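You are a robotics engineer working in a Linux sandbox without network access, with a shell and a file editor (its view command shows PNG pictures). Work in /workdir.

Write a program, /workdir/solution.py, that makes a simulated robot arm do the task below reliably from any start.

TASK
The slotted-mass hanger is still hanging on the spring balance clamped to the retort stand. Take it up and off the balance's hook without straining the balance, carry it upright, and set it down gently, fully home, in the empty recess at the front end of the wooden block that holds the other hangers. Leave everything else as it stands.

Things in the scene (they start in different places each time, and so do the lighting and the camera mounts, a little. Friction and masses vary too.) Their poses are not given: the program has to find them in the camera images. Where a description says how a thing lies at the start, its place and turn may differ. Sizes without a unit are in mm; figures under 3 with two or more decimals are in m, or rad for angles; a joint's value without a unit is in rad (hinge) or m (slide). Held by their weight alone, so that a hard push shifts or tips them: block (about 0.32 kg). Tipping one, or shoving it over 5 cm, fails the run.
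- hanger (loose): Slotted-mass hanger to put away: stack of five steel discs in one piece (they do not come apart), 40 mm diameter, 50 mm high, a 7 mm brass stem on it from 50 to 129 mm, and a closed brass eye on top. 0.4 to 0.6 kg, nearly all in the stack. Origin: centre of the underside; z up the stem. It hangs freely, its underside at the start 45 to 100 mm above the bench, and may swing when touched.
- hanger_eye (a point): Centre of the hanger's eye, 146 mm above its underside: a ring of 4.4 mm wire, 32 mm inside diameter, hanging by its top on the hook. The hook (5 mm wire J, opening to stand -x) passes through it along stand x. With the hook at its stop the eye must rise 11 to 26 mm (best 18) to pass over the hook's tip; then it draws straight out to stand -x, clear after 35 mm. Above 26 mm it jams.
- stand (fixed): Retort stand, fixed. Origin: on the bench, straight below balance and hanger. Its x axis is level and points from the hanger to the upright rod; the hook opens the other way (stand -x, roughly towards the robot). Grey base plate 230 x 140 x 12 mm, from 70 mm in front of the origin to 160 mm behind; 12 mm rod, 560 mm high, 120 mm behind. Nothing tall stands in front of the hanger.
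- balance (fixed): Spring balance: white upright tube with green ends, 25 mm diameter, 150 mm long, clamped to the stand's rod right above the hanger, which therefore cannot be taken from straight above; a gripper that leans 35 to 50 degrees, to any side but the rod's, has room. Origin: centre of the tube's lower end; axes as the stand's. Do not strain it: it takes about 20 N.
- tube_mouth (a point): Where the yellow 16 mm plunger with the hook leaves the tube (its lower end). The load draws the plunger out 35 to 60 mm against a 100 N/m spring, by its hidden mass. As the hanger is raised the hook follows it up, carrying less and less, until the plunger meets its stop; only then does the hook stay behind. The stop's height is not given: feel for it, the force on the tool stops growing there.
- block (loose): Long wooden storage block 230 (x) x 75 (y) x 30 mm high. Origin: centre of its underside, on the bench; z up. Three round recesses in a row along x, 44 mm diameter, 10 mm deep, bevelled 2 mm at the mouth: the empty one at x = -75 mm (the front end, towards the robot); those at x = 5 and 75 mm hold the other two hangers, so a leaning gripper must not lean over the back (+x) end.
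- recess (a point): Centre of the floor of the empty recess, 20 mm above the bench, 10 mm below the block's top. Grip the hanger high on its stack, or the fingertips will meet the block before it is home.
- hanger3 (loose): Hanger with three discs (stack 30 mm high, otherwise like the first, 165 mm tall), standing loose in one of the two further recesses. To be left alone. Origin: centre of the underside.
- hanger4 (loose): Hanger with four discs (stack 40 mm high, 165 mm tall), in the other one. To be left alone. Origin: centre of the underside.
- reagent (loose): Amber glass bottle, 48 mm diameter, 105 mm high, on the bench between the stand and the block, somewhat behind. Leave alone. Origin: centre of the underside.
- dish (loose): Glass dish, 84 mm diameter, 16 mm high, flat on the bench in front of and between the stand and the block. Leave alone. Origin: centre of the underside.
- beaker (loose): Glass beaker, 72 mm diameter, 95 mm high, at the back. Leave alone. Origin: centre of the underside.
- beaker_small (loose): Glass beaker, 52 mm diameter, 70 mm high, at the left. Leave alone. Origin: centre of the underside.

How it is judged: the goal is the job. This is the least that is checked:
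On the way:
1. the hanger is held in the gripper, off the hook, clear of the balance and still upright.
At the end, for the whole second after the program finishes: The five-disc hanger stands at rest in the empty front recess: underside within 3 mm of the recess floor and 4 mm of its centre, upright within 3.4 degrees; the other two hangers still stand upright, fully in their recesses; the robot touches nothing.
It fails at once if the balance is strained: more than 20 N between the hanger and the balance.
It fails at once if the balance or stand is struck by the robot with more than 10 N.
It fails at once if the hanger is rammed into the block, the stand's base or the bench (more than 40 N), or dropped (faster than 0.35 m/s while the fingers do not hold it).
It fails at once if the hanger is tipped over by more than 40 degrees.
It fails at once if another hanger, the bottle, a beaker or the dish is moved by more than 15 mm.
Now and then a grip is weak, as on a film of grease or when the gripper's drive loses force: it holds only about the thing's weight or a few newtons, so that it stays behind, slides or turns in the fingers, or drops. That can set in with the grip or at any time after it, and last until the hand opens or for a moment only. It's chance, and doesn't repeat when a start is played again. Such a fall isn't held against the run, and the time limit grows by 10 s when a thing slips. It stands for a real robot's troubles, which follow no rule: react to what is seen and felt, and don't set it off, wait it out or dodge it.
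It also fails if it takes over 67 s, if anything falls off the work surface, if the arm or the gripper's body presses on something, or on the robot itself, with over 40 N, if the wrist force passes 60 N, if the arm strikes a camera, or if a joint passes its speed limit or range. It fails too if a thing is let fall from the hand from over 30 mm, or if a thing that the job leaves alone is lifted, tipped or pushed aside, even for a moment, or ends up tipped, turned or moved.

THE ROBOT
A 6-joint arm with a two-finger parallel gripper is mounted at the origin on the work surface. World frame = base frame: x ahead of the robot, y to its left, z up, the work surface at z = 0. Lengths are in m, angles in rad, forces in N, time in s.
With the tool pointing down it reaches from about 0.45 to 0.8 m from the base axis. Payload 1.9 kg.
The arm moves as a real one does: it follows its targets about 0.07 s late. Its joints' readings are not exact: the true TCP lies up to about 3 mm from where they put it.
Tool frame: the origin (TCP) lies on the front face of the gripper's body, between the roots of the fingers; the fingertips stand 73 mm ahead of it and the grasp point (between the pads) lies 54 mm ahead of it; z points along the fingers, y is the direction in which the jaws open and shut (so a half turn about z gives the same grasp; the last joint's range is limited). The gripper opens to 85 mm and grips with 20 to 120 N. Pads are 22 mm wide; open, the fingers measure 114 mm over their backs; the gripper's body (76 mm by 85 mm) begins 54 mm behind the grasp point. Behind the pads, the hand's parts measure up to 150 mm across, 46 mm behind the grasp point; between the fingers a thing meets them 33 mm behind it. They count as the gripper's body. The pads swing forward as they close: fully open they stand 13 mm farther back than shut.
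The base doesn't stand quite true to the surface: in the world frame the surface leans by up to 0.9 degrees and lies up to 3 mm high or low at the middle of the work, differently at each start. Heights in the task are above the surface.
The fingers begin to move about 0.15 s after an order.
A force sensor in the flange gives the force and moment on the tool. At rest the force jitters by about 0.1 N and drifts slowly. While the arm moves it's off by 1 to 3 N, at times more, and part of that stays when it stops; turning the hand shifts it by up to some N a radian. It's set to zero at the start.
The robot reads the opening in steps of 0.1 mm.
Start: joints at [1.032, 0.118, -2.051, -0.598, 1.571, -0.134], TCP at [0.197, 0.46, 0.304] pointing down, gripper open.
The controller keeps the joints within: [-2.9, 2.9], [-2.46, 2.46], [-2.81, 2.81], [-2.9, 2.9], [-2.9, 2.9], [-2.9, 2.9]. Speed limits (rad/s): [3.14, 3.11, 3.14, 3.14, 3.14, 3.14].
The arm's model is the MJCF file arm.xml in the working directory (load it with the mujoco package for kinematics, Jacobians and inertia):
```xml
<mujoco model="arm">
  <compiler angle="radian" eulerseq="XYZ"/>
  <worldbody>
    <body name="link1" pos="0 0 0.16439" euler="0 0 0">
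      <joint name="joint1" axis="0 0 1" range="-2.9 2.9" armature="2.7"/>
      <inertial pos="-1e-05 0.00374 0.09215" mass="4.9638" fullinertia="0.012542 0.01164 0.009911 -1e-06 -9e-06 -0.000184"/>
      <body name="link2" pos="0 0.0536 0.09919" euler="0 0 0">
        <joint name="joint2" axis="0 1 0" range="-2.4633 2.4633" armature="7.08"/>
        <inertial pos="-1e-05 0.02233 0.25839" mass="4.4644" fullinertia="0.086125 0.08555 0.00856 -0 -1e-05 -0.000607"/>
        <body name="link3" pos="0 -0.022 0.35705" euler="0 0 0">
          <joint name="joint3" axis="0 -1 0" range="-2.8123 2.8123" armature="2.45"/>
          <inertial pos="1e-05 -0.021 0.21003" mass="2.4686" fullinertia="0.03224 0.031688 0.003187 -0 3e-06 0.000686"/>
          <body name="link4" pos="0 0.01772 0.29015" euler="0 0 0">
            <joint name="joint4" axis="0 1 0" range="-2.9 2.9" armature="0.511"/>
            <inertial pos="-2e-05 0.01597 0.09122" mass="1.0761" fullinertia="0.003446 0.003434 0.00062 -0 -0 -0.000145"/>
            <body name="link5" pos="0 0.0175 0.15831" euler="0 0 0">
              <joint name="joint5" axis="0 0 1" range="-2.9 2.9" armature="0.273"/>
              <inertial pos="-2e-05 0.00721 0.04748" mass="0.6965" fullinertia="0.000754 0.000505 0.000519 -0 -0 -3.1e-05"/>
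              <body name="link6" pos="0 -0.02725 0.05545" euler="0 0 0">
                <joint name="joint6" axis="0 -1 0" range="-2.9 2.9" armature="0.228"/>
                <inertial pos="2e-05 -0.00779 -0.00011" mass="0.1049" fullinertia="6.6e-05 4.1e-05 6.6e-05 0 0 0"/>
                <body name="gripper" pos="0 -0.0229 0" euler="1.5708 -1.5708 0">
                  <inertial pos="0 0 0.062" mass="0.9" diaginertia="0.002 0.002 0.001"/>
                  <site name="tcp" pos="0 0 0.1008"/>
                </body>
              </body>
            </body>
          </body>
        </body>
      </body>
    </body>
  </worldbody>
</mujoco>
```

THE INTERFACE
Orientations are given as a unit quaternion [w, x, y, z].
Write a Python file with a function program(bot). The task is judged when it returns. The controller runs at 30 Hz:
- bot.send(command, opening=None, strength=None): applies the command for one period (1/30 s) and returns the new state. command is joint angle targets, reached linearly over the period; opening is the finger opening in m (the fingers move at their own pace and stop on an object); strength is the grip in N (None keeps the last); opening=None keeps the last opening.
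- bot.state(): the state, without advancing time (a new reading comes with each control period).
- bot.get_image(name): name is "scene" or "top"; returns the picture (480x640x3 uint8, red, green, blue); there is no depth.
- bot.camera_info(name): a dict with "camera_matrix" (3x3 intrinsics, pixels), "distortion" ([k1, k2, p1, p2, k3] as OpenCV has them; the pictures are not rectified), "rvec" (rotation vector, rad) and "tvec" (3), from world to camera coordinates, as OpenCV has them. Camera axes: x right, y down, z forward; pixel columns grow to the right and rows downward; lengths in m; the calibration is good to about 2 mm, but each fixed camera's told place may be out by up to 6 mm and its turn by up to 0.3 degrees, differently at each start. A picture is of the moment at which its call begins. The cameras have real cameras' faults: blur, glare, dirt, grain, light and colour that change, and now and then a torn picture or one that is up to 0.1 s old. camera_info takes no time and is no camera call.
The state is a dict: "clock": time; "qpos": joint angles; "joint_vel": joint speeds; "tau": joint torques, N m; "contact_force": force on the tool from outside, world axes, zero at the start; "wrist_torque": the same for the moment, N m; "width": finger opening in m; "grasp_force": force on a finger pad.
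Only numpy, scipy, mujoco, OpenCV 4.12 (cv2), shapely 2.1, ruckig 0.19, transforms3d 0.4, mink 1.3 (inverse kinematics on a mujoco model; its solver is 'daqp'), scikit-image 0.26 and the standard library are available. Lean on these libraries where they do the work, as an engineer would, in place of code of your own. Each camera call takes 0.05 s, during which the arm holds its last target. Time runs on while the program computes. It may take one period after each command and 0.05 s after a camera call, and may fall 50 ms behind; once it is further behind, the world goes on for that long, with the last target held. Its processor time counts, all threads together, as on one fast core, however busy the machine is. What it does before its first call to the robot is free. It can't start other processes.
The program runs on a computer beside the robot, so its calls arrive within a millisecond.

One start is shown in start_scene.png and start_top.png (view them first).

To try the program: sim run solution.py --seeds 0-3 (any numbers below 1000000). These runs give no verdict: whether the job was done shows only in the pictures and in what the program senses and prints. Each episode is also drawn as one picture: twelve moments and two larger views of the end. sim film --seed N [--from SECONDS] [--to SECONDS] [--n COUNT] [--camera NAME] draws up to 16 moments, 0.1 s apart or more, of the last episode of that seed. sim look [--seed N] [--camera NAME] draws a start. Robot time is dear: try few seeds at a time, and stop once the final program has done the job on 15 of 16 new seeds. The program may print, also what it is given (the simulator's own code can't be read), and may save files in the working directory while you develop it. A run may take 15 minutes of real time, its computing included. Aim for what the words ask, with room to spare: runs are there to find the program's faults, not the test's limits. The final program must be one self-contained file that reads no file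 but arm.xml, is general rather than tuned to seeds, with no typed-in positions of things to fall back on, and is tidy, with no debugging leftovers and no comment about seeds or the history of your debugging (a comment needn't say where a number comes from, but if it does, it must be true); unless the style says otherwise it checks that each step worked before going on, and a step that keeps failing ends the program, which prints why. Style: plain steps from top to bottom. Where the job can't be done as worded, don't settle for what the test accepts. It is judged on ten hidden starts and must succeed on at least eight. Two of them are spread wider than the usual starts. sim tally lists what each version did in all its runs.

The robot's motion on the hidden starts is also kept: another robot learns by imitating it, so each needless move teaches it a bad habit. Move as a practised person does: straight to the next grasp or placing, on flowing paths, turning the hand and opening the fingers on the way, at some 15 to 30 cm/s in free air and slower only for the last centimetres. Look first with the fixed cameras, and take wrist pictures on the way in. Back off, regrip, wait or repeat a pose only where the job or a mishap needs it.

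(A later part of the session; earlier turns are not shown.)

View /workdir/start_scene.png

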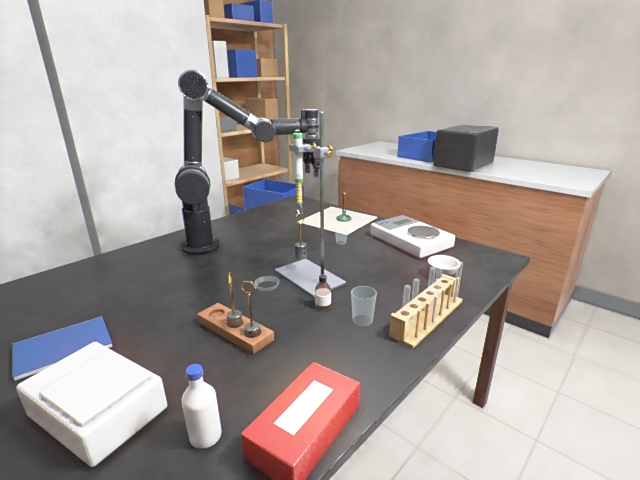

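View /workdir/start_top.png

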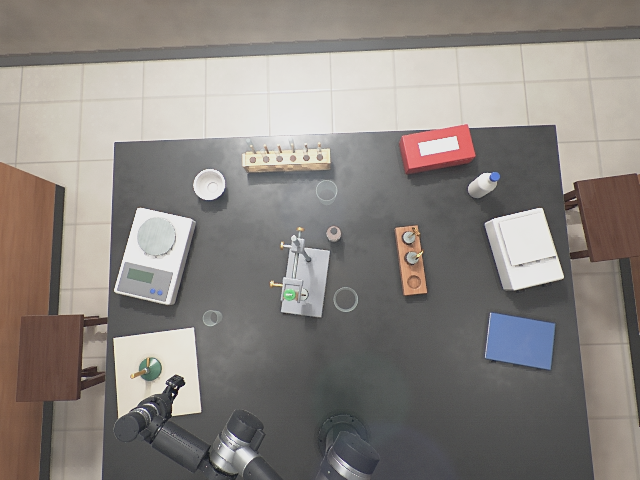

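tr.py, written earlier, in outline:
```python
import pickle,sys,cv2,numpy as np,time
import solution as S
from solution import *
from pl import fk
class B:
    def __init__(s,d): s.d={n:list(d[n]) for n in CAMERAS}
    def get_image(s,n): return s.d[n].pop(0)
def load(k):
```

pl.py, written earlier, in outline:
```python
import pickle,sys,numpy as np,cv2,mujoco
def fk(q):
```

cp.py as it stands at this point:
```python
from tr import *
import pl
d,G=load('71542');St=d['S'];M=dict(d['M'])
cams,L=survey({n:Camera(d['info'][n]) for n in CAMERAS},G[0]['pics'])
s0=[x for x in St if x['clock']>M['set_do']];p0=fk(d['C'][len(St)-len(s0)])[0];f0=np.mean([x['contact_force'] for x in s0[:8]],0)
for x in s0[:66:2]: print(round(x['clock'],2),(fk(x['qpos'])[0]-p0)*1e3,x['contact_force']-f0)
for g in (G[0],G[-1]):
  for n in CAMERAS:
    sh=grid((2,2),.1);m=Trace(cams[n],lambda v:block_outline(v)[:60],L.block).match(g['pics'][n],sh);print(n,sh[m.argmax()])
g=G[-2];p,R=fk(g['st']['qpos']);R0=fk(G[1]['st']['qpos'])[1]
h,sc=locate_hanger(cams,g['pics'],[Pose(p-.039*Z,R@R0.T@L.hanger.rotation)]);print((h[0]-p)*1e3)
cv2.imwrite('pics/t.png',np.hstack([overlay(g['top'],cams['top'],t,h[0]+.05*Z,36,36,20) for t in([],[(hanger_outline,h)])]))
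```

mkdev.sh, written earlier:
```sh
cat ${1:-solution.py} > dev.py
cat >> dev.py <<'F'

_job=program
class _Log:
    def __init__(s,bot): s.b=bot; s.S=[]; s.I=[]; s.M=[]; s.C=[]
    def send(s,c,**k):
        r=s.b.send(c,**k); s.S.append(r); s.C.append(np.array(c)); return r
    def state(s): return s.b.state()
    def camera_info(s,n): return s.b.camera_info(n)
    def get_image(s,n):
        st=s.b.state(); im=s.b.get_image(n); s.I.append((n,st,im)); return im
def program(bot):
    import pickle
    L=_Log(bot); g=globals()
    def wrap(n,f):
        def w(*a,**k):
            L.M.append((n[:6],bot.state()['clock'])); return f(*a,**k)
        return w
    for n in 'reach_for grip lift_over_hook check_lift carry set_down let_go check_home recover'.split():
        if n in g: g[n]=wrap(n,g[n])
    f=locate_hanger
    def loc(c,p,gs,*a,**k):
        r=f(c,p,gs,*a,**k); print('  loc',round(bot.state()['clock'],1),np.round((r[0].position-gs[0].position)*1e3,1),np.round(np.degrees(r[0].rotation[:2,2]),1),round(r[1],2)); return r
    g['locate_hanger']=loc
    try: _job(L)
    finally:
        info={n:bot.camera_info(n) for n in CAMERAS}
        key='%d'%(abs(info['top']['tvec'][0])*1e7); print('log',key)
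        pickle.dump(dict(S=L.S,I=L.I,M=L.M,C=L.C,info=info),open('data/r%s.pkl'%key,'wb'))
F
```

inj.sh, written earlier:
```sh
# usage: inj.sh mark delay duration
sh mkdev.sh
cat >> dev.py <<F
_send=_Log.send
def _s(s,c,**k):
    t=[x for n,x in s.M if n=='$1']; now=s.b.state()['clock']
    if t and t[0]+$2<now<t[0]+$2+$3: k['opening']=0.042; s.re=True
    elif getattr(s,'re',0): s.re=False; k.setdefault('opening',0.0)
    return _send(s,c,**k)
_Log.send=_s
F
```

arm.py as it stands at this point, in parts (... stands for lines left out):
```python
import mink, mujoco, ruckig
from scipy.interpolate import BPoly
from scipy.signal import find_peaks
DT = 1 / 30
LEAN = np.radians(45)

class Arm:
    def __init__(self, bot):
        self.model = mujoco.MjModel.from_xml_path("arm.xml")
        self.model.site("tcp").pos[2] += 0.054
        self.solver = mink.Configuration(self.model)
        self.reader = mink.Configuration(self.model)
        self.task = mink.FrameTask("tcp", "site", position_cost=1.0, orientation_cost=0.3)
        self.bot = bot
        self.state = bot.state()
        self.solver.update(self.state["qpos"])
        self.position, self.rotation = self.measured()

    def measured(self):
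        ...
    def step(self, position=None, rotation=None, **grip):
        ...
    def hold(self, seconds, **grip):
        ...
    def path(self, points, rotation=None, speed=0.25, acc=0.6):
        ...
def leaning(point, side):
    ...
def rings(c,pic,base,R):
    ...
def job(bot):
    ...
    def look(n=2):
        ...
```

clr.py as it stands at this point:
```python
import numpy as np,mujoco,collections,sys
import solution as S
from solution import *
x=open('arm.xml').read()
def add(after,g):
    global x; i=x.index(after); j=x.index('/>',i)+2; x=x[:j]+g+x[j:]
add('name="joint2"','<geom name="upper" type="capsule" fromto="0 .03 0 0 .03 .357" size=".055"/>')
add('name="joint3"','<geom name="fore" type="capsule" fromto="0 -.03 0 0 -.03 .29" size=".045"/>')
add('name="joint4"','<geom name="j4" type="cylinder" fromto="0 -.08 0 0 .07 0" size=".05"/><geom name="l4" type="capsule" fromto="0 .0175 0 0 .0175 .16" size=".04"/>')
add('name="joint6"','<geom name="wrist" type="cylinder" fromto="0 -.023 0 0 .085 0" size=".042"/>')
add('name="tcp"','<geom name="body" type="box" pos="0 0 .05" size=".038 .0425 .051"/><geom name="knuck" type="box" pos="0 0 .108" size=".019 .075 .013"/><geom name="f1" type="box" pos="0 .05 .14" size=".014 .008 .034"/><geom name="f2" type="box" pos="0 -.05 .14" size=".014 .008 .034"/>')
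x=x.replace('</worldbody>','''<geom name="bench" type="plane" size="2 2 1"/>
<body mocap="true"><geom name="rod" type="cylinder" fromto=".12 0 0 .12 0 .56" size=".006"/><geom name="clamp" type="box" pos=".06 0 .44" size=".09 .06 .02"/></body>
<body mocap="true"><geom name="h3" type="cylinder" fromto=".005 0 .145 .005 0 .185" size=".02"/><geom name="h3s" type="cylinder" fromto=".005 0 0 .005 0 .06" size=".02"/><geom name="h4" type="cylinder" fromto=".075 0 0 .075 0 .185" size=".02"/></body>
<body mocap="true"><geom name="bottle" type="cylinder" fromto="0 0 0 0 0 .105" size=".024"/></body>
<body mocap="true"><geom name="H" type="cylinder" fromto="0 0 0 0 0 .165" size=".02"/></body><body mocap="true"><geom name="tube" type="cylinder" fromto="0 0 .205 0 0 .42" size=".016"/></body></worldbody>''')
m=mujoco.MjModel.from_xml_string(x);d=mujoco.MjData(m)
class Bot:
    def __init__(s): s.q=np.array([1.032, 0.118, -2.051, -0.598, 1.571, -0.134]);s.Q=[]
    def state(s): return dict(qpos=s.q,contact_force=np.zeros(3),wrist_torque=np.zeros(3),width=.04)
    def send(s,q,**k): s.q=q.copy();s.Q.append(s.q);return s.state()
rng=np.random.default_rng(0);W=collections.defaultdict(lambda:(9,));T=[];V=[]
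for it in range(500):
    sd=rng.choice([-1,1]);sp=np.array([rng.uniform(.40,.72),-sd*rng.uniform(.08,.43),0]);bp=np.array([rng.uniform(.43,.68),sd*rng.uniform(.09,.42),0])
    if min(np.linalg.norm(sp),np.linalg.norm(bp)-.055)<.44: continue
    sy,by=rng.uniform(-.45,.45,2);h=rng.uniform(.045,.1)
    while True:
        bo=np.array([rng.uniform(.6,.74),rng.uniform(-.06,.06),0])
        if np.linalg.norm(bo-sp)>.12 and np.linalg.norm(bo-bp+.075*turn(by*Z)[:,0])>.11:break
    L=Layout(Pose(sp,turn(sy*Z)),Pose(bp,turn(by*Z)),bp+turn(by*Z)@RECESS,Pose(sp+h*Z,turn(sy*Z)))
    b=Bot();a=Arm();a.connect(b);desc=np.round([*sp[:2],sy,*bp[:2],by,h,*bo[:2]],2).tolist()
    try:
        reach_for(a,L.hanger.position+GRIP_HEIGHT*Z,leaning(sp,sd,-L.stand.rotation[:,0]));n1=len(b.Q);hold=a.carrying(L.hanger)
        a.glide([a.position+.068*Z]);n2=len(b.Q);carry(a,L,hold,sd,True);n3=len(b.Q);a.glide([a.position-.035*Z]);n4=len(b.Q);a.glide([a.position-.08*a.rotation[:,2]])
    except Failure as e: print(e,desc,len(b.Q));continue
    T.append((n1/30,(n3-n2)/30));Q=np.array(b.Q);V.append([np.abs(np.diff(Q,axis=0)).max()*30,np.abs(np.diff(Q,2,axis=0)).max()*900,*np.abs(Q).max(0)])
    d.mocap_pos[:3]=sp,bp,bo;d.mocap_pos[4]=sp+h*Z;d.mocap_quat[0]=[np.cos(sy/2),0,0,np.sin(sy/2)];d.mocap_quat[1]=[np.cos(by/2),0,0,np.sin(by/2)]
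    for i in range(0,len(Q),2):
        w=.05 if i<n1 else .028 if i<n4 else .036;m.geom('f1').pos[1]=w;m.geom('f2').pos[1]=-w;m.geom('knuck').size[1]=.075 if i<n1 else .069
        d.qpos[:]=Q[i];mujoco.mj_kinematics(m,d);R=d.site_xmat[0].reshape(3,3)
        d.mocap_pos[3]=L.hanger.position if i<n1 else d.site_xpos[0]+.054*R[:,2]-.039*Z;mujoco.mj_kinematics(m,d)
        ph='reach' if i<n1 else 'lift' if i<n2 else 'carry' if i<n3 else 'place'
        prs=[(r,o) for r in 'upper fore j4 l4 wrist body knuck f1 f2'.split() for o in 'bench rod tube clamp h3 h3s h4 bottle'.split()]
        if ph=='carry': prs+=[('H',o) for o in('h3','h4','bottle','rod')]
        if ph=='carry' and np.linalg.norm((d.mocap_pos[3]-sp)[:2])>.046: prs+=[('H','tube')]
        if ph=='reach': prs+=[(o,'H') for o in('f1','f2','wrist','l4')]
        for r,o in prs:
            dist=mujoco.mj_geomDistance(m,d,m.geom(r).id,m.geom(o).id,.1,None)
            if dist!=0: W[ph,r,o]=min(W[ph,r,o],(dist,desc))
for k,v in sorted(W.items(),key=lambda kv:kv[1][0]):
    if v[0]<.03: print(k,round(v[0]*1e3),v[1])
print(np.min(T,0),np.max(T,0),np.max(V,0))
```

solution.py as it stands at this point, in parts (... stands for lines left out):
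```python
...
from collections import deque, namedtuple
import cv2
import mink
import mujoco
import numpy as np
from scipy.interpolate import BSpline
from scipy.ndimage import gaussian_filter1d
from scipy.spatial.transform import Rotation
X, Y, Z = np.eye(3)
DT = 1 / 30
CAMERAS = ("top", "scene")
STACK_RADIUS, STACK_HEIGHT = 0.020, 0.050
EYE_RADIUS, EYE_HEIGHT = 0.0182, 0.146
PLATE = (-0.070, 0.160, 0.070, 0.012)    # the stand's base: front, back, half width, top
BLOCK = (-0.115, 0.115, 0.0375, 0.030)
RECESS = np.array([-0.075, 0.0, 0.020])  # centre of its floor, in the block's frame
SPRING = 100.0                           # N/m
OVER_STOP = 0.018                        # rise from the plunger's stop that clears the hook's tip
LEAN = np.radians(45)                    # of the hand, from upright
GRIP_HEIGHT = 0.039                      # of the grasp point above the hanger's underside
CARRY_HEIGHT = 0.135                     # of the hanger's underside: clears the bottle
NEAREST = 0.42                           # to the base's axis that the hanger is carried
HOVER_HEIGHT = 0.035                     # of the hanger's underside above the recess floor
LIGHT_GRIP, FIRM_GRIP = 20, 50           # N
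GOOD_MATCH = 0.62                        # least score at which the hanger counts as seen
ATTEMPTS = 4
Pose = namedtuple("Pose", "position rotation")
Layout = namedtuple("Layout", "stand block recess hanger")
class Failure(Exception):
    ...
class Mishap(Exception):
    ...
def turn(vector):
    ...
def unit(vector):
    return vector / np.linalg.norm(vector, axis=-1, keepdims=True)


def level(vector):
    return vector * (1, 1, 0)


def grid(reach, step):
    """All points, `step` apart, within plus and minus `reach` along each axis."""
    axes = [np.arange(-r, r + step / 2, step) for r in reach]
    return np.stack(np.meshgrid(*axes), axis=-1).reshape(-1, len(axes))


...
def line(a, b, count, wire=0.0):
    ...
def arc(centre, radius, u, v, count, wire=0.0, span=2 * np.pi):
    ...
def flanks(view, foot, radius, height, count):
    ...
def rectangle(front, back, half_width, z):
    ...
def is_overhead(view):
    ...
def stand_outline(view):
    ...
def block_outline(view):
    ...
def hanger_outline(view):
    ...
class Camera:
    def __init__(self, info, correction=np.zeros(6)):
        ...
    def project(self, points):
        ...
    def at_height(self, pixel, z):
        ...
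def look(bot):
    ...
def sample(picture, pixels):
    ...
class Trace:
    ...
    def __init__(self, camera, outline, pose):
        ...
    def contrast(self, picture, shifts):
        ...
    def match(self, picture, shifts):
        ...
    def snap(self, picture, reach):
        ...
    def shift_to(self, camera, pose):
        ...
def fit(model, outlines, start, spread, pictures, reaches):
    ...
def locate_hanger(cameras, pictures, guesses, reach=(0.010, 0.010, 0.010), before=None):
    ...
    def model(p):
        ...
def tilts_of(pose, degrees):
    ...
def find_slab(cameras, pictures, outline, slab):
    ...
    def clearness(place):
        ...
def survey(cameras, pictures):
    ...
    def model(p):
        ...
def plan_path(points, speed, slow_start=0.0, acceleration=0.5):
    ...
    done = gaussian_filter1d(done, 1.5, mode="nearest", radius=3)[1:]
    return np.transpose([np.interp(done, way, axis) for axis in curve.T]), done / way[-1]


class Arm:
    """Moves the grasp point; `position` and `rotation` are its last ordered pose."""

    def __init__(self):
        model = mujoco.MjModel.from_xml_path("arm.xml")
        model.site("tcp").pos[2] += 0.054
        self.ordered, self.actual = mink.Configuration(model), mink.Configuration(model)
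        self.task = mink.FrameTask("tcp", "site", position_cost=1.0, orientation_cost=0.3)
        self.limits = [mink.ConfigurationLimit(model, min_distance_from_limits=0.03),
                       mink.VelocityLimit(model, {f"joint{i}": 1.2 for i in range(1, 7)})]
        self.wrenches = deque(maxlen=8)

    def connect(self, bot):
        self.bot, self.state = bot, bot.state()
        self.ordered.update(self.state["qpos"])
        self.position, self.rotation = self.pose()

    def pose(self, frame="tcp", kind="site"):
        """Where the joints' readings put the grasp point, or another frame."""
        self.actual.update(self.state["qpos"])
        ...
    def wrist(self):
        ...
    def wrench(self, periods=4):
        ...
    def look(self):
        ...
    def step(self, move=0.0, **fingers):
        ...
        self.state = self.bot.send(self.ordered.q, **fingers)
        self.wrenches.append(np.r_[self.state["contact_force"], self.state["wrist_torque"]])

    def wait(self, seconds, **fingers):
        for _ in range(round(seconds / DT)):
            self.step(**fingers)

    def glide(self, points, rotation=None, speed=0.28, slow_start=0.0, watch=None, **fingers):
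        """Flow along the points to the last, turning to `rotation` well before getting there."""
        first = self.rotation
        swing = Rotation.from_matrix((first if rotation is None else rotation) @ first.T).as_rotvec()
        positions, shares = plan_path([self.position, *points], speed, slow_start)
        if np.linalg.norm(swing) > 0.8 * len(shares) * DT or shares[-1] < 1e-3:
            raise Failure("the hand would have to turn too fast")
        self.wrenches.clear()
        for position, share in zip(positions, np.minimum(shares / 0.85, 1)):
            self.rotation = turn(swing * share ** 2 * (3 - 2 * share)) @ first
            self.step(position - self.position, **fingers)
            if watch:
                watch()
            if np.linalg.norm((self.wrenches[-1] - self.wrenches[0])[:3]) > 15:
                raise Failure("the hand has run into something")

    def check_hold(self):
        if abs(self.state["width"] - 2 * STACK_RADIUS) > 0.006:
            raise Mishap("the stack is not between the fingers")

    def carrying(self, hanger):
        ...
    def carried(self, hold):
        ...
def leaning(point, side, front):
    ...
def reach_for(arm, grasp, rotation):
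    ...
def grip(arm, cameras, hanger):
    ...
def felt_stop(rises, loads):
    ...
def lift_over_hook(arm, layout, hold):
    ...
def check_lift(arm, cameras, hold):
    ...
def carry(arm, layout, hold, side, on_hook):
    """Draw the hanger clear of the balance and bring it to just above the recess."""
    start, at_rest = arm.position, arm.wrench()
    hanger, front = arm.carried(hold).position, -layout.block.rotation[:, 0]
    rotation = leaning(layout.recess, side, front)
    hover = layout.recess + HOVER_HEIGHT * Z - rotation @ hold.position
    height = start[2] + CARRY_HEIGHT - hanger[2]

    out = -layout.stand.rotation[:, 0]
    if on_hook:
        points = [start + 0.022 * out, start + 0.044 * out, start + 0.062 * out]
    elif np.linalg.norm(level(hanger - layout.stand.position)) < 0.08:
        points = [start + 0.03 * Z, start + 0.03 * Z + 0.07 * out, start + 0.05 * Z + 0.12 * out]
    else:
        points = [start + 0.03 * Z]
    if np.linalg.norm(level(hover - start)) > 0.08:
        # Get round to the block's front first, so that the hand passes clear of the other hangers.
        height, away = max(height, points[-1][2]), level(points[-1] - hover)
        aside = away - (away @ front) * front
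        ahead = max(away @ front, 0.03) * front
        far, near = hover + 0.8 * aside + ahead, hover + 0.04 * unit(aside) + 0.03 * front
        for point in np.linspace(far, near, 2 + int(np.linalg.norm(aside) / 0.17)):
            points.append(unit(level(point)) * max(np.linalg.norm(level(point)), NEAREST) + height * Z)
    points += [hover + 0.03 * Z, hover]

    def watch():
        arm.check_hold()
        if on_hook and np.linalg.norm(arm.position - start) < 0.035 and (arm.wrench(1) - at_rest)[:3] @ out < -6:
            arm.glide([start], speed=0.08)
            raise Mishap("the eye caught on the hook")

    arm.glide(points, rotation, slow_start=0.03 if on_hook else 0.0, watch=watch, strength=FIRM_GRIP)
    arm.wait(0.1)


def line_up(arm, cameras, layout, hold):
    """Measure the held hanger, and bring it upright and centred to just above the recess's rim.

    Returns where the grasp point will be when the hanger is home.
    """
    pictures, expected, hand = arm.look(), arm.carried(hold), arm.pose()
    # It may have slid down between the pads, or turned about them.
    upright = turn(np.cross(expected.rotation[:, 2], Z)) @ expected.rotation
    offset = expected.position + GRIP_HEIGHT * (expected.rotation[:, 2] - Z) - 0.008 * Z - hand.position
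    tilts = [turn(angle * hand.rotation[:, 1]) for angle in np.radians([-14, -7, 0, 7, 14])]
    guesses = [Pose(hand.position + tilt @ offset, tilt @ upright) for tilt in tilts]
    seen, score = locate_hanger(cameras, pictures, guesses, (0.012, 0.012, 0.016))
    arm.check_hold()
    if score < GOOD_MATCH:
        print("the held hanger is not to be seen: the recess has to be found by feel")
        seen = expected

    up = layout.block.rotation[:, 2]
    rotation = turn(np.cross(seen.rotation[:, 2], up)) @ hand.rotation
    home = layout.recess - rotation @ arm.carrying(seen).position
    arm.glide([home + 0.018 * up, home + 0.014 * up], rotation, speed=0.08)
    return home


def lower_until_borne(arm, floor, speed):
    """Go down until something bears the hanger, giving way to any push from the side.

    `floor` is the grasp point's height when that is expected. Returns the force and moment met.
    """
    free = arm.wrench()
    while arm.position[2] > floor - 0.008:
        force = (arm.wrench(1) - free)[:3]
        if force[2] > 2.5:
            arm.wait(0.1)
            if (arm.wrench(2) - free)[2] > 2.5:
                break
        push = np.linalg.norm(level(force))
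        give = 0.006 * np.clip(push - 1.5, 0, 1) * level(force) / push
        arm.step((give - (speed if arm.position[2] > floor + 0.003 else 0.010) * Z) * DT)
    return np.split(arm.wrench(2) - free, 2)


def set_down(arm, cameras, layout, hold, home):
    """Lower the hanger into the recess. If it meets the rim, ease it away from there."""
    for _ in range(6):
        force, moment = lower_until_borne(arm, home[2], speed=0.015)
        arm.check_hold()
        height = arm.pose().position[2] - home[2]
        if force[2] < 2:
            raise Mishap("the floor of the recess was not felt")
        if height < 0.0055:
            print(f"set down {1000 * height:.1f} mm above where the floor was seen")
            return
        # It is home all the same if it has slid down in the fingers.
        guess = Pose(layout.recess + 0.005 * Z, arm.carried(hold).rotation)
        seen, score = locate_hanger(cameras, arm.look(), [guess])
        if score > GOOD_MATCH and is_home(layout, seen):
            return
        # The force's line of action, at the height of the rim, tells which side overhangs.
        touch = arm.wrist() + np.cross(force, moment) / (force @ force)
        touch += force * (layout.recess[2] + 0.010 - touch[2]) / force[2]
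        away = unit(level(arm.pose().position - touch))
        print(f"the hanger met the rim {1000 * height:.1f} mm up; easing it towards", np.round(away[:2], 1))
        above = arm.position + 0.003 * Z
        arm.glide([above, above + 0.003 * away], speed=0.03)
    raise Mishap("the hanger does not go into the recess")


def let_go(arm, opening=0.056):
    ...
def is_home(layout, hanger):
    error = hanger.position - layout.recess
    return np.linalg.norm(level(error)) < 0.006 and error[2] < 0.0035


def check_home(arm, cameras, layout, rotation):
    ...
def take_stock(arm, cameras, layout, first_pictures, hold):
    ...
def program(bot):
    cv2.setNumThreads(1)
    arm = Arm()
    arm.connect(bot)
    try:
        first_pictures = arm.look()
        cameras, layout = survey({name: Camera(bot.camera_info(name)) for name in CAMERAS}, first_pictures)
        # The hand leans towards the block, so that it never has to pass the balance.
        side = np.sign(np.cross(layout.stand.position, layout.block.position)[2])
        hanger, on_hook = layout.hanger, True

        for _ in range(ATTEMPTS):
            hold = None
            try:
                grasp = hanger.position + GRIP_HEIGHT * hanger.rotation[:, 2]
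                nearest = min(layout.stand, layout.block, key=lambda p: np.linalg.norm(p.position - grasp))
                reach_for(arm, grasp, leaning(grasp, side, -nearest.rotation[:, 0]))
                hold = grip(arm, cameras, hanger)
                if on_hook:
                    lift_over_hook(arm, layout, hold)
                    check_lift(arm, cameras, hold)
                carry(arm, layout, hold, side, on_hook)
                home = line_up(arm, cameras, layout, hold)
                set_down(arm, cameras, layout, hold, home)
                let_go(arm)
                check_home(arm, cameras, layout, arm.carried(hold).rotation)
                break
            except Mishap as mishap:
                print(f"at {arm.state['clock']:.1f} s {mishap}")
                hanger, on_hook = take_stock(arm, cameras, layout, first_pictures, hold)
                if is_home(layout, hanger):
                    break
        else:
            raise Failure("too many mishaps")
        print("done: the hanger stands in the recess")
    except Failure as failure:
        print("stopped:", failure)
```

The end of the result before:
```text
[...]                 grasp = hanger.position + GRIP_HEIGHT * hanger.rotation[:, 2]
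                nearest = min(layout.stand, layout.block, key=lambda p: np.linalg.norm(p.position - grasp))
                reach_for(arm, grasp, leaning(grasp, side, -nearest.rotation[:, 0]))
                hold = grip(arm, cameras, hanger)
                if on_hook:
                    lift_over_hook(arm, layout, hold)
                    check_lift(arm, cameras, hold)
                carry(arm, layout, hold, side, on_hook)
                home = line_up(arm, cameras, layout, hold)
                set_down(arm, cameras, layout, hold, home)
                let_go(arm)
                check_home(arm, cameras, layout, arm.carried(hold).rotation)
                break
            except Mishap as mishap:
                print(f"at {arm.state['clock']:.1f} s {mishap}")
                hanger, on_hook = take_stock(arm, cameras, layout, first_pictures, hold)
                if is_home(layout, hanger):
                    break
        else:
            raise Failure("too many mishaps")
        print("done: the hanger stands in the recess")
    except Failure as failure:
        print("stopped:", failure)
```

```bash
cd /workdir; python - <<'E'
s=open('solution.py').read()
a=s.index("    def glide(");b=s.index("            self.step(position - self.position")
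s=s[:a]+'''    def glide(self, points, rotation=None, speed=0.28, slow_start=0.0, watch=None, **fingers):
        """Flow along the points to the last one, calling `watch` in each period.

        If a `rotation` is to be reached, the hand swings round with the arm on the way, and makes
        the rest of the turn well before it arrives.
        """
        positions, shares = plan_path([self.position, *points], speed, slow_start)
        first = bearing(self.position).T @ self.rotation
        if rotation is not None:
            rest = Rotation.from_matrix(bearing(points[-1]).T @ rotation @ first.T).as_rotvec()
        self.wrenches.clear()
        for position, share in zip(positions, np.minimum(shares / 0.85, 1)):
            if rotation is not None:
                self.rotation = bearing(position) @ turn(rest * share ** 2 * (3 - 2 * share)) @ first
'''+s[b:]
s=s.replace('''def grid(reach''','''def bearing(point):
    """The turn about the base's axis from straight ahead to the point."""
    return turn(np.arctan2(point[1], point[0]) * Z)


def grid(reach''')
s=s.replace("    def __init__(self):\n","    def __init__(self, bot):\n").replace('''
    def connect(self, bot):
''','').replace("    arm = Arm()\n    arm.connect(bot)\n","    arm = Arm(bot)\n")
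s=s.replace("        points = [start + 0.03 * Z]\n","        points = [start + 0.03 * Z, start + 0.06 * Z]\n")
open('solution.py','w').write(s)
E
sed -i 's/a=Arm();a.connect(b)/a=Arm(b)/' clr.py; python clr.py | (head -14)
sh mkdev.sh; cat >> dev.py <<'E'
_lu=line_up
def line_up(arm,c,l,h):
    home=_lu(arm,c,l,h); a=l.recess[0]*1000; b=.0055*np.array([np.cos(a),np.sin(a),0]); print('bias',b.round(4))
    arm.glide([arm.position+b],speed=.03); arm.wait(.2); return home
E
sim run dev.py --seeds 9,39,16
```

```text
('carry', 'body', 'tube') -1 [0.44, 0.41, -0.44, 0.56, -0.3, -0.33, 0.09, 0.61, -0.05]
('carry', 'knuck', 'h3') 3 [0.6, -0.2, -0.38, 0.49, 0.09, 0.28, 0.06, 0.69, 0.05]
('carry', 'H', 'tube') 10 [0.44, -0.41, 0.21, 0.48, 0.38, 0.29, 0.06, 0.64, 0.01]
('place', 'f1', 'h3s') 10 [0.67, -0.08, 0.1, 0.65, 0.2, 0.39, 0.05, 0.7, 0.04]
('reach', 'body', 'bottle') 15 [0.68, 0.12, -0.13, 0.53, -0.16, -0.21, 0.05, 0.66, 0.0]
('lift', 'body', 'bottle') 16 [0.68, 0.12, -0.13, 0.53, -0.16, -0.21, 0.05, 0.66, 0.0]
('reach', 'knuck', 'bottle') 17 [0.67, -0.08, 0.1, 0.65, 0.2, 0.39, 0.05, 0.7, 0.04]
('place', 'knuck', 'h3') 17 [0.54, 0.32, -0.28, 0.5, -0.14, -0.44, 0.08, 0.74, -0.05]
('lift', 'knuck', 'bottle') 19 [0.67, -0.08, 0.1, 0.65, 0.2, 0.39, 0.05, 0.7, 0.04]
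('carry', 'f1', 'h3') 19 [0.67, -0.35, 0.14, 0.49, 0.1, -0.08, 0.09, 0.72, 0.0]
('reach', 'knuck', 'rod') 19 [0.44, 0.41, -0.44, 0.56, -0.3, -0.33, 0.09, 0.61, -0.05]
('lift', 'body', 'tube') 20 [0.43, 0.13, 0.13, 0.68, -0.31, -0.41, 0.07, 0.71, -0.01]
('reach', 'f2', 'H') 21 [0.44, 0.1, -0.13, 0.59, -0.16, 0.38, 0.05, 0.72, -0.01]
('reach', 'f1', 'H') 22 [0.71, 0.37, 0.12, 0.62, -0.38, -0.13, 0.07, 0.63, 0.03]
seed 9: ran (18.42 s, 0.52 s of it while the program computed)
  peaks (forces smoothed over 0.04 s; joint_speed as a share of its limit): {'wrist_N': 10.82, 'joint_speed': 0.39}
  printed:
      loc 0.8 [ -0.3   0.1 -19.7] [0.2 0.2] 1.07
      loc 5.8 [ 2.5 -0.1  0.4] [-0.2 -0.2] 1.03
    the hook's stop was felt after 54 mm
      loc 7.8 [ 0.4 -1.3 10.5] [-0.4  0.1] 0.96
      loc 11.5 [4.6 0.1 9.3] [-0.1 -0.4] 1.33
    bias [0.0015 0.0053 0.    ]
      loc 13.6 [2.2 5.9 4.7] [ 0.5 -0. ] 1.23
    the hanger met the rim 11.1 mm up; easing it towards [-0.2 -1. ]
      loc 14.7 [1.  3.8 3.4] [ 0.3 -0.2] 1.3
    the hanger met the rim 10.9 mm up; easing it towards [-0.9  0.5]
      loc 15.7 [-1.2  2.5  4. ] [0.5 0.1] 1.31
    the hanger met the rim 11.1 mm up; easing it towards [-0.1 -1. ]
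      loc 16.7 [-2.6  2.3  4.5] [ 0.2 -0.2] 1.31
    the hanger met the rim 11.1 mm up; easing it towards [ 0.9 -0.4]
    stopped: the hand has run into something
    log 440216
seed 39: ran (16.84 s, 0.61 s of it while the program computed)
  peaks (forces smoothed over 0.04 s; joint_speed as a share of its limit): {'wrist_N': 5.86, 'joint_speed': 0.58}
  printed:
      loc 0.8 [-0.7  0.5  2.9] [-0.5 -0.7] 0.97
      loc 5.1 [ 4.9  1.3 -0.3] [-1.7 -1. ] 1.01
    the hook's stop was felt after 47 mm
      loc 7.0 [0.8 0.4 9.7] [-2.1 -1.1] 1.0
      loc 10.2 [-0.4 -0.7  5.5] [-0.4 -0.6] 1.09
    bias [-0.0055  0.0005  0.    ]
      loc 12.3 [-4.1  2.1  1.5] [-1.8 -1.8] 1.15
    the hanger met the rim 8.2 mm up; easing it towards [1. 0.]
    set down -1.3 mm above where the floor was seen
      loc 15.5 [-1.4  3.1 -3.1] [-0.3 -1.4] 1.08
    hanger seen [-1.4  3.1 -3.1] mm from home
    done: the hanger stands in the recess
    log 200950
seed 16: ran (18.32 s, 0.53 s of it while the program computed)
  peaks (forces smoothed over 0.04 s; joint_speed as a share of its limit): {'wrist_N': 11.88, 'joint_speed': 0.35}
  printed:
      loc 0.8 [-1.5  1.2  0.4] [ 0.1 -0.3] 0.95
      loc 6.2 [-0.2 -0.   0.2] [ 0.  -0.4] 0.96
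    the hook's stop was felt after 51 mm
      loc 8.0 [-0.6 -0.4 10. ] [ 0. -0.] 0.92
      loc 12.1 [ 0.   2.3 14.1] [-0. -0.] 1.07
    bias [-0.0049 -0.0025  0.    ]
      loc 14.1 [-4.4 -1.2  2.6] [ 0.2 -0.5] 1.09
    the hanger met the rim 13.6 mm up; easing it towards [0.5 0.9]
    set down 3.7 mm above where the floor was seen
      loc 17.0 [-1.5  1.8 -1. ] [ 0.6 -0.3] 1.0
    hanger seen [-1.5  1.8 -1. ] mm from home
    done: the hanger stands in the recess
    log 544298
seed 9 drawn, picture: /workdir/pics/film_56_9.png
seed 16 drawn, picture: /workdir/pics/film_56_16.png
seed 39 drawn, picture: /workdir/pics/film_56_39.png
3 run
```

```bash
cd /workdir; cat > cp.py <<'E'
from tr import *
import pl
for k in sys.argv[1:]:
  d,G=load(k);St=d['S'];M=dict(d['M'])
  s0=[x for x in St if x['clock']>M['set_do']];p0=fk(d['C'][len(St)-len(s0)])[0];f0=np.mean([x['contact_force'] for x in s0[:6]],0)
  for i,x in list(enumerate(s0))[6:130:2]: print(round(x['clock'],2),(fk(d['C'][len(St)-len(s0)+i])[0]-p0)*1e3,(fk(x['qpos'])[0]-p0)*1e3,x['contact_force']-f0)
E
python cp.py 440216; python tr.py 200950 544298
```

View /workdir/pics/t.png

```text
13.08 [-0. -0. -3.] [ 0.1  0.3 -0.9] [ 0.1  0.6 -0.3]
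13.15 [-0. -0. -4.] [ 0.1  0.3 -2.2] [-0.3  0.2 -0.1]
13.22 [ 0.   0.  -4.5] [ 0.5  0.2 -2.4] [-1.8 -1.1  8.6]
13.28 [ 0.   0.  -4.5] [ 0.8  0.2 -2.4] [-2.  -1.  12.1]
13.65 [-0.  -0.  -4.4] [ 0.9  0.3 -2.4] [-1.8 -0.8 11.2]
13.72 [-0.  -0.  -3.8] [ 0.9  0.3 -2.4] [-1.9 -1.2 11.4]
13.78 [-0.1 -0.5 -2.5] [ 0.9  0.3 -2.4] [-1.8 -1.  11.1]
13.85 [-0.3 -1.9 -1.6] [ 0.8  0.3 -2.2] [0.6 0.2 0.5]
13.92 [-0.5 -2.8 -1.5] [-0.  -0.4 -2.3] [ 1.1 -0.2  4.1]
13.98 [-0.5 -3.  -1.5] [-0.9 -0.9 -2.2] [0.9 0.3 3.5]
14.05 [-0.5 -3.  -2. ] [-1.1 -1.2 -2.2] [0.3 0.8 3.1]
14.12 [-0.5 -3.  -3. ] [-1.  -1.4 -2.2] [-0.2  0.6  0.6]
14.18 [-0.5 -3.  -4. ] [-0.8 -1.6 -2.1] [ 0.5  0.5 -0.5]
14.25 [-0.5 -3.  -5. ] [-0.7 -2.  -2.4] [-0.   1.5  6.9]
14.32 [-0.5 -3.  -5. ] [-0.6 -2.2 -2.6] [-1.   2.5 14. ]
14.68 [-0.5 -3.  -5. ] [-0.6 -2.2 -2.6] [-1.7  2.6 14.6]
14.75 [-0.5 -3.  -4.7] [-0.6 -2.2 -2.6] [-1.5  2.4 14.8]
14.82 [-0.7 -2.9 -3.7] [-0.6 -2.2 -2.6] [-1.4  2.6 14.8]
14.88 [-1.6 -2.4 -2.4] [-0.5 -2.2 -2.4] [0.  0.9 5.1]
14.95 [-2.7 -1.8 -2. ] [-0.9 -2.4 -2.3] [1.6 0.8 3.7]
15.02 [-3.1 -1.6 -2. ] [-1.6 -3.  -2.3] [0.9 1.2 3.2]
15.08 [-3.2 -1.6 -2. ] [-2.  -3.3 -2.3] [0.8 1.4 2.9]
15.15 [-3.2 -1.6 -3. ] [-2.1 -3.3 -2.3] [1.2 1.3 3.7]
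15.22 [-3.2 -1.6 -4. ] [-2.2 -3.1 -2.3] [0.6 0.2 4.7]
15.28 [-3.2 -1.6 -4.5] [-2.4 -3.1 -2.5] [ 3.   1.5 12.8]
15.35 [-3.2 -1.6 -4.5] [-2.5 -3.  -2.4] [ 2.9  0.5 13.6]
15.72 [-3.2 -1.6 -4.4] [-2.5 -3.  -2.4] [ 2.9 -0.1 13.8]
15.78 [-3.2 -1.6 -3.8] [-2.5 -3.  -2.4] [ 3.2  0.1 13.4]
15.85 [-3.3 -2.2 -2.5] [-2.5 -3.  -2.4] [ 3.  -0.1 13.5]
15.92 [-3.4 -3.5 -1.6] [-2.6 -3.  -2.2] [1.6 1.3 3.5]
15.98 [-3.6 -4.4 -1.5] [-3.4 -3.6 -2.3] [1.7 1.8 7.7]
16.05 [-3.6 -4.6 -1.5] [-4.  -3.9 -2.2] [0.5 0.2 6.2]
16.12 [-3.6 -4.6 -2. ] [-4.3 -3.9 -2.2] [0.7 0.3 5.3]
16.18 [-3.6 -4.6 -3. ] [-4.3 -3.7 -2.1] [-0.4 -0.1  2. ]
16.25 [-3.7 -4.6 -4. ] [-4.3 -3.6 -2.2] [0.1 0.1 4.8]
16.32 [-3.7 -4.6 -4.5] [-4.3 -3.7 -2.3] [ 1.2 -1.4 14.1]
16.38 [-3.7 -4.6 -4.5] [-4.3 -3.8 -2.4] [ 1.5 -0.2 16.3]
16.75 [-3.7 -4.6 -4.4] [-4.2 -3.8 -2.4] [ 0.2 -0.9 16. ]
16.82 [-3.6 -4.6 -3.8] [-4.2 -3.8 -2.4] [ 0.2 -1.  16. ]
16.88 [-3.1 -4.8 -2.5] [-4.2 -3.8 -2.4] [ 0.3 -0.6 15.7]
16.95 [-1.8 -5.3 -1.6] [-4.  -4.  -2.2] [-0.9  1.4  5.6]
17.02 [-1.  -5.7 -1.5] [-3.5 -4.8 -2.3] [-1.3  1.   6.9]
17.08 [-0.9 -5.7 -1.5] [-2.7 -5.5 -2.5] [-0.6  0.6  4. ]
200950 5.0 [ 5.4  2.2 -0.2] [-1.7 -1. ] 1.01 [  76.1 -403.2   51.2]
200950 6.8 [ 5.   2.4 -0.4] [-1.3 -1.1] 0.99 [  73.8 -404.2  117.8]
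200950 10.1 [ 3.3  3.3 -3.5] [-1.1 -1.3] 1.21 [-0.6 -0.9 32.7]
200950 12.2 [2.9 2.2 1.8] [-0.5 -1.2] 1.04 [-5.3  0.4 12.9]
200950 15.3 [-1.8  2.7 -2.7] [-0. -1.] 1.08 [-1.8  2.7 -2.7]
544298 6.0 [-0.2  0.3  0.2] [-0.  -0.4] 0.96 [ 122.4 -647.3   53.4]
544298 7.9 [-0.5 -0.1  0.3] [ 0.1 -0. ] 0.92 [ 123.2 -647.   122.7]
544298 12.0 [-0.5  2.7  4.5] [ 0.2 -0.2] 1.06 [ 0.1  2.2 40.3]
544298 14.0 [-0.6  3.6  0.7] [ 0.1 -0.4] 1.1 [-4.4 -1.5  8. ]
544298 16.9 [-1.5  1.4  0.1] [ 0.7 -0.2] 0.99 [-1.5  1.4  0.1]
```

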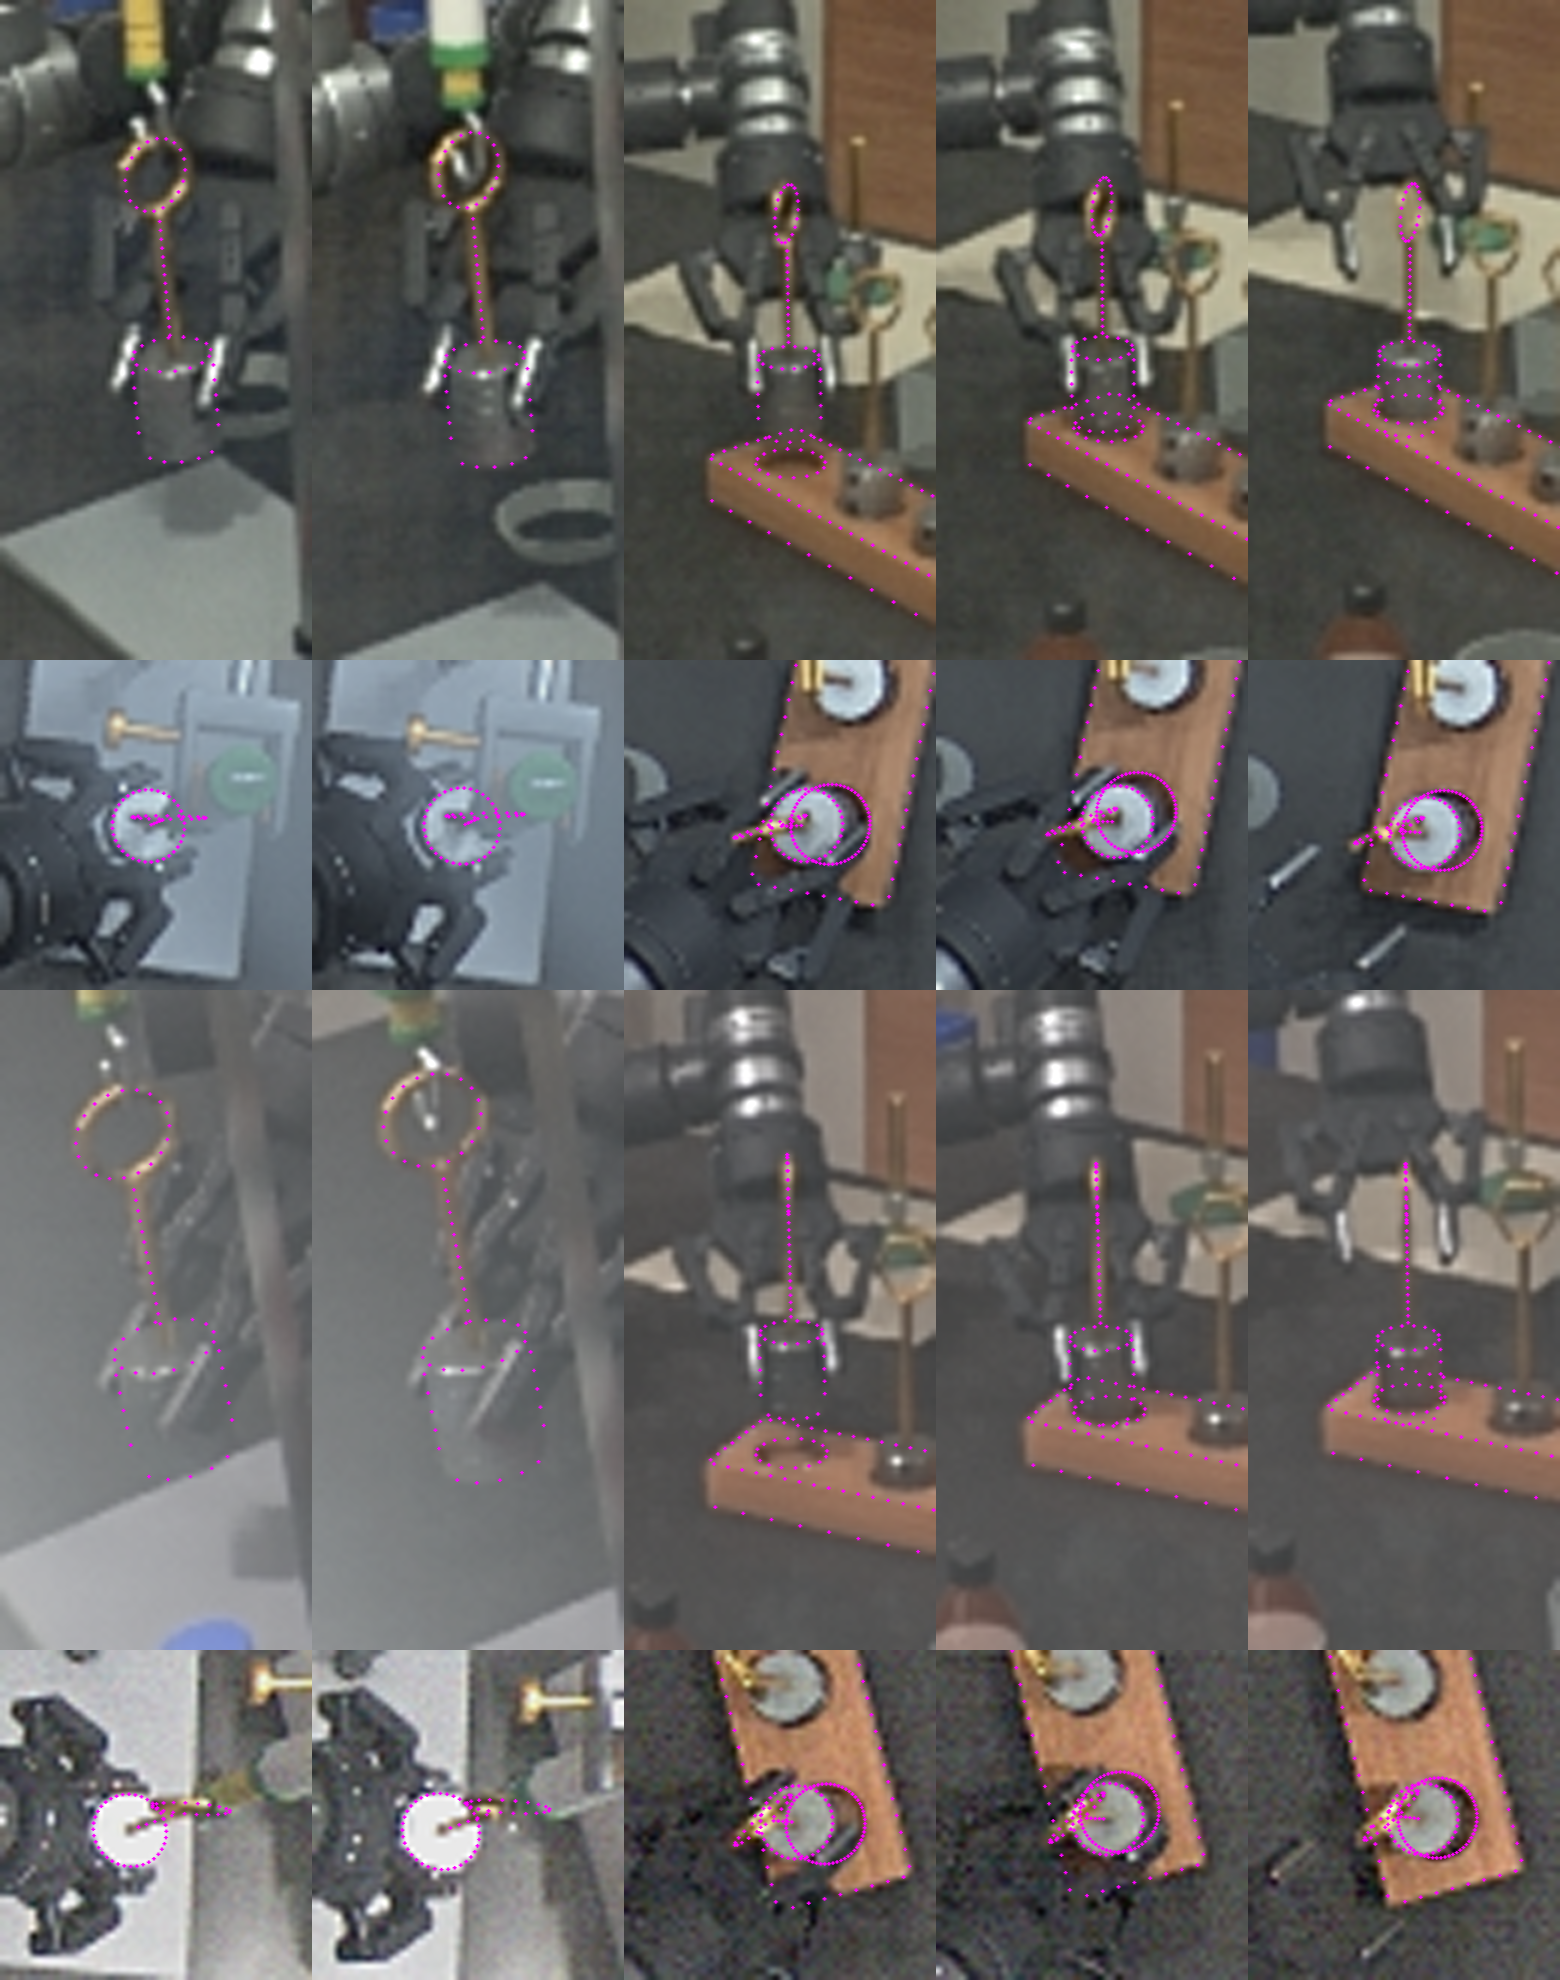

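```bash
cd /workdir; python - <<'E'
s=open('solution.py').read()
s=s.replace('''        above = arm.position + 0.003 * Z
        arm.glide([above, above + 0.003 * away], speed=0.03)
''','''        arm.glide([arm.pose().position + 0.005 * Z], speed=0.05)
        arm.glide([arm.position + 0.003 * away], speed=0.05)
        arm.wait(0.1)
''')
s=s.replace('''        seen = expected

''','''        seen = expected
    # Heights are seen less well: split a small difference from what was seen at the grip.
    doubt = np.clip((seen.position[2] - expected.position[2]) / 2, -0.002, 0.002)
    seen = Pose(seen.position - doubt * Z, seen.rotation)

''')
s=s.replace("error[2] < 0.0035","error[2] < 0.0045").replace("[:3]) > 15","[:3]) > 20")
s=s.replace('''        if force[2] > 2.5:
            arm.wait(0.1)
''','''        if force[2] > 2.5:
            arm.step(0.0004 * Z * (force[2] > 5))  # the arm lags, and would press on
            arm.wait(2 * DT)
''')
open('solution.py','w').write(s)
E
sh mkdev.sh; cat >> dev.py <<'E'
_lu=line_up
def line_up(arm,c,l,h):
    home=_lu(arm,c,l,h); a=l.recess[0]*1000; b=.0055*np.array([np.cos(a),np.sin(a),0]); print('bias',b.round(4))
    arm.glide([arm.position+b],speed=.03); arm.wait(.2); return home
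E
sim run dev.py --seeds 9,12,25; sh inj.sh line_u 0.5 0.6; sim run dev.py --seeds 34
```

```text
seed 9: ran (20.3 s, 0.57 s of it while the program computed)
  peaks (forces smoothed over 0.04 s; joint_speed as a share of its limit): {'wrist_N': 7.04, 'joint_speed': 0.39}
  printed:
      loc 0.9 [ -0.3   0.1 -19.7] [0.2 0.2] 1.07
      loc 5.9 [ 2.7 -0.4  0.5] [-0.2 -0.1] 1.01
    the hook's stop was felt after 55 mm
      loc 7.8 [ 0.8 -1.2 10.2] [-0.7  0.1] 0.92
      loc 11.5 [4.1 0.3 8.9] [-0.1 -0.4] 1.3
    bias [0.0015 0.0053 0.    ]
      loc 13.6 [2.2 6.  4.2] [0.5 0.2] 1.2
    the hanger met the rim 10.4 mm up; easing it towards [-0.3 -1. ]
      loc 15.3 [1.2 3.  4.4] [0.6 0. ] 1.29
    the hanger met the rim 10.3 mm up; easing it towards [ 0.1 -1. ]
    set down 0.6 mm above where the floor was seen
      loc 19.0 [ 1.2  0.7 -0.4] [0.5 0.2] 1.19
    hanger seen [ 1.2  0.7 -0.4] mm from home
    done: the hanger stands in the recess
    log 440216
seed 12: ran (20.72 s, 0.62 s of it while the program computed)
  peaks (forces smoothed over 0.04 s; joint_speed as a share of its limit): {'wrist_N': 5.46, 'joint_speed': 0.39}
  printed:
      loc 0.9 [-0.8  0.7  6.5] [-0.8  0.5] 1.15
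      loc 5.9 [2.4 0.7 0.1] [-1.3  0.4] 1.18
    the hook's stop was felt after 40 mm
      loc 7.6 [ 0.8 -0.7 10.1] [-1.5  0.3] 1.14
      loc 11.9 [3.9 0.  6.2] [-0.4 -0.3] 1.06
    bias [-0.      0.0055  0.    ]
      loc 14.0 [1.3 6.8 2.7] [-1.3  0. ] 1.05
    the hanger met the rim 8.6 mm up; easing it towards [ 0.5 -0.9]
      loc 15.7 [2.7 4.4 2.4] [-1.6 -0.2] 1.12
    the hanger met the rim 8.6 mm up; easing it towards [-0.9 -0.4]
    set down -0.8 mm above where the floor was seen
      loc 19.4 [ 0.1  3.1 -2.5] [-1.   0.2] 1.09
    hanger seen [ 0.1  3.1 -2.5] mm from home
    done: the hanger stands in the recess
    log 181550
seed 25: ran (23.87 s, 0.5 s of it while the program computed)
  peaks (forces smoothed over 0.04 s; joint_speed as a share of its limit): {'wrist_N': 12.38, 'joint_speed': 0.47}
  printed:
      loc 0.8 [-0.   0.6  5.5] [0.3 0.6] 0.88
      loc 4.9 [-0.2 -0.6 -0. ] [0.3 0.9] 0.87
    the hook's stop was felt after 54 mm
      loc 6.9 [0.2 0.4 8.2] [-0.4  0.9] 0.86
      loc 10.2 [ 2.7 -1.   7.6] [-0. -0.] 0.98
    bias [0.0054 0.0013 0.    ]
      loc 12.1 [5.  0.1 5.1] [1.  0.9] 1.06
    the hanger met the rim 11.1 mm up; easing it towards [ 0.6 -0.8]
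      loc 13.8 [ 7.7 -2.4  5.4] [1.  0.7] 1.08
    the hanger met the rim 11.1 mm up; easing it towards [-1.   0.2]
      loc 15.5 [ 5.5 -2.3  5.7] [1.  0.7] 1.08
    the hanger met the rim 11.1 mm up; easing it towards [-0.3  1. ]
      loc 17.2 [5.1 0.1 5. ] [0.8 0.9] 1.04
    the hanger met the rim 11.0 mm up; easing it towards [-0.8 -0.5]
      loc 18.9 [ 3.5 -1.8  4.9] [0.7 0.9] 1.07
    the hanger met the rim 10.8 mm up; easing it towards [-1.   0.1]
    set down 1.3 mm above where the floor was seen
      loc 22.6 [-0.1 -1.6 -0.6] [0.7 0.7] 1.09
    hanger seen [-0.1 -1.6 -0.6] mm from home
    done: the hanger stands in the recess
    log 417856
seed 9 drawn, picture: /workdir/pics/film_59_9.png
seed 12 drawn, picture: /workdir/pics/film_59_12.png
seed 25 drawn, picture: /workdir/pics/film_59_25.png
3 run
seed 34: ran (14.72 s, 0.56 s of it while the program computed)
  peaks (forces smoothed over 0.04 s; joint_speed as a share of its limit): {'wrist_N': 13.71, 'joint_speed': 0.42}
  printed:
      loc 0.9 [-1.   0.3 -7.2] [0.3 0.1] 1.2
      loc 4.6 [-0.4  0.5 -0.8] [0.4 0.2] 1.0
    the hook's stop was felt after 55 mm
      loc 6.6 [ 0.   0.5 12.8] [0.6 0.1] 0.9
      loc 10.5 [ 5.1 -2.1 12.8] [-0.1 -0. ] 1.01
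      loc 11.8 [ 2.3  0.2 -5.2] [0.4 0.1] 0.98
      loc 13.4 [ 0.9  1.  -0.9] [0.6 0. ] 1.1
    hanger seen [ 0.9  1.  -0.9] mm from home
    done: the hanger stands in the recess
    log 86921
seed 34 drawn, picture: /workdir/pics/film_60_34.png
1 run
```

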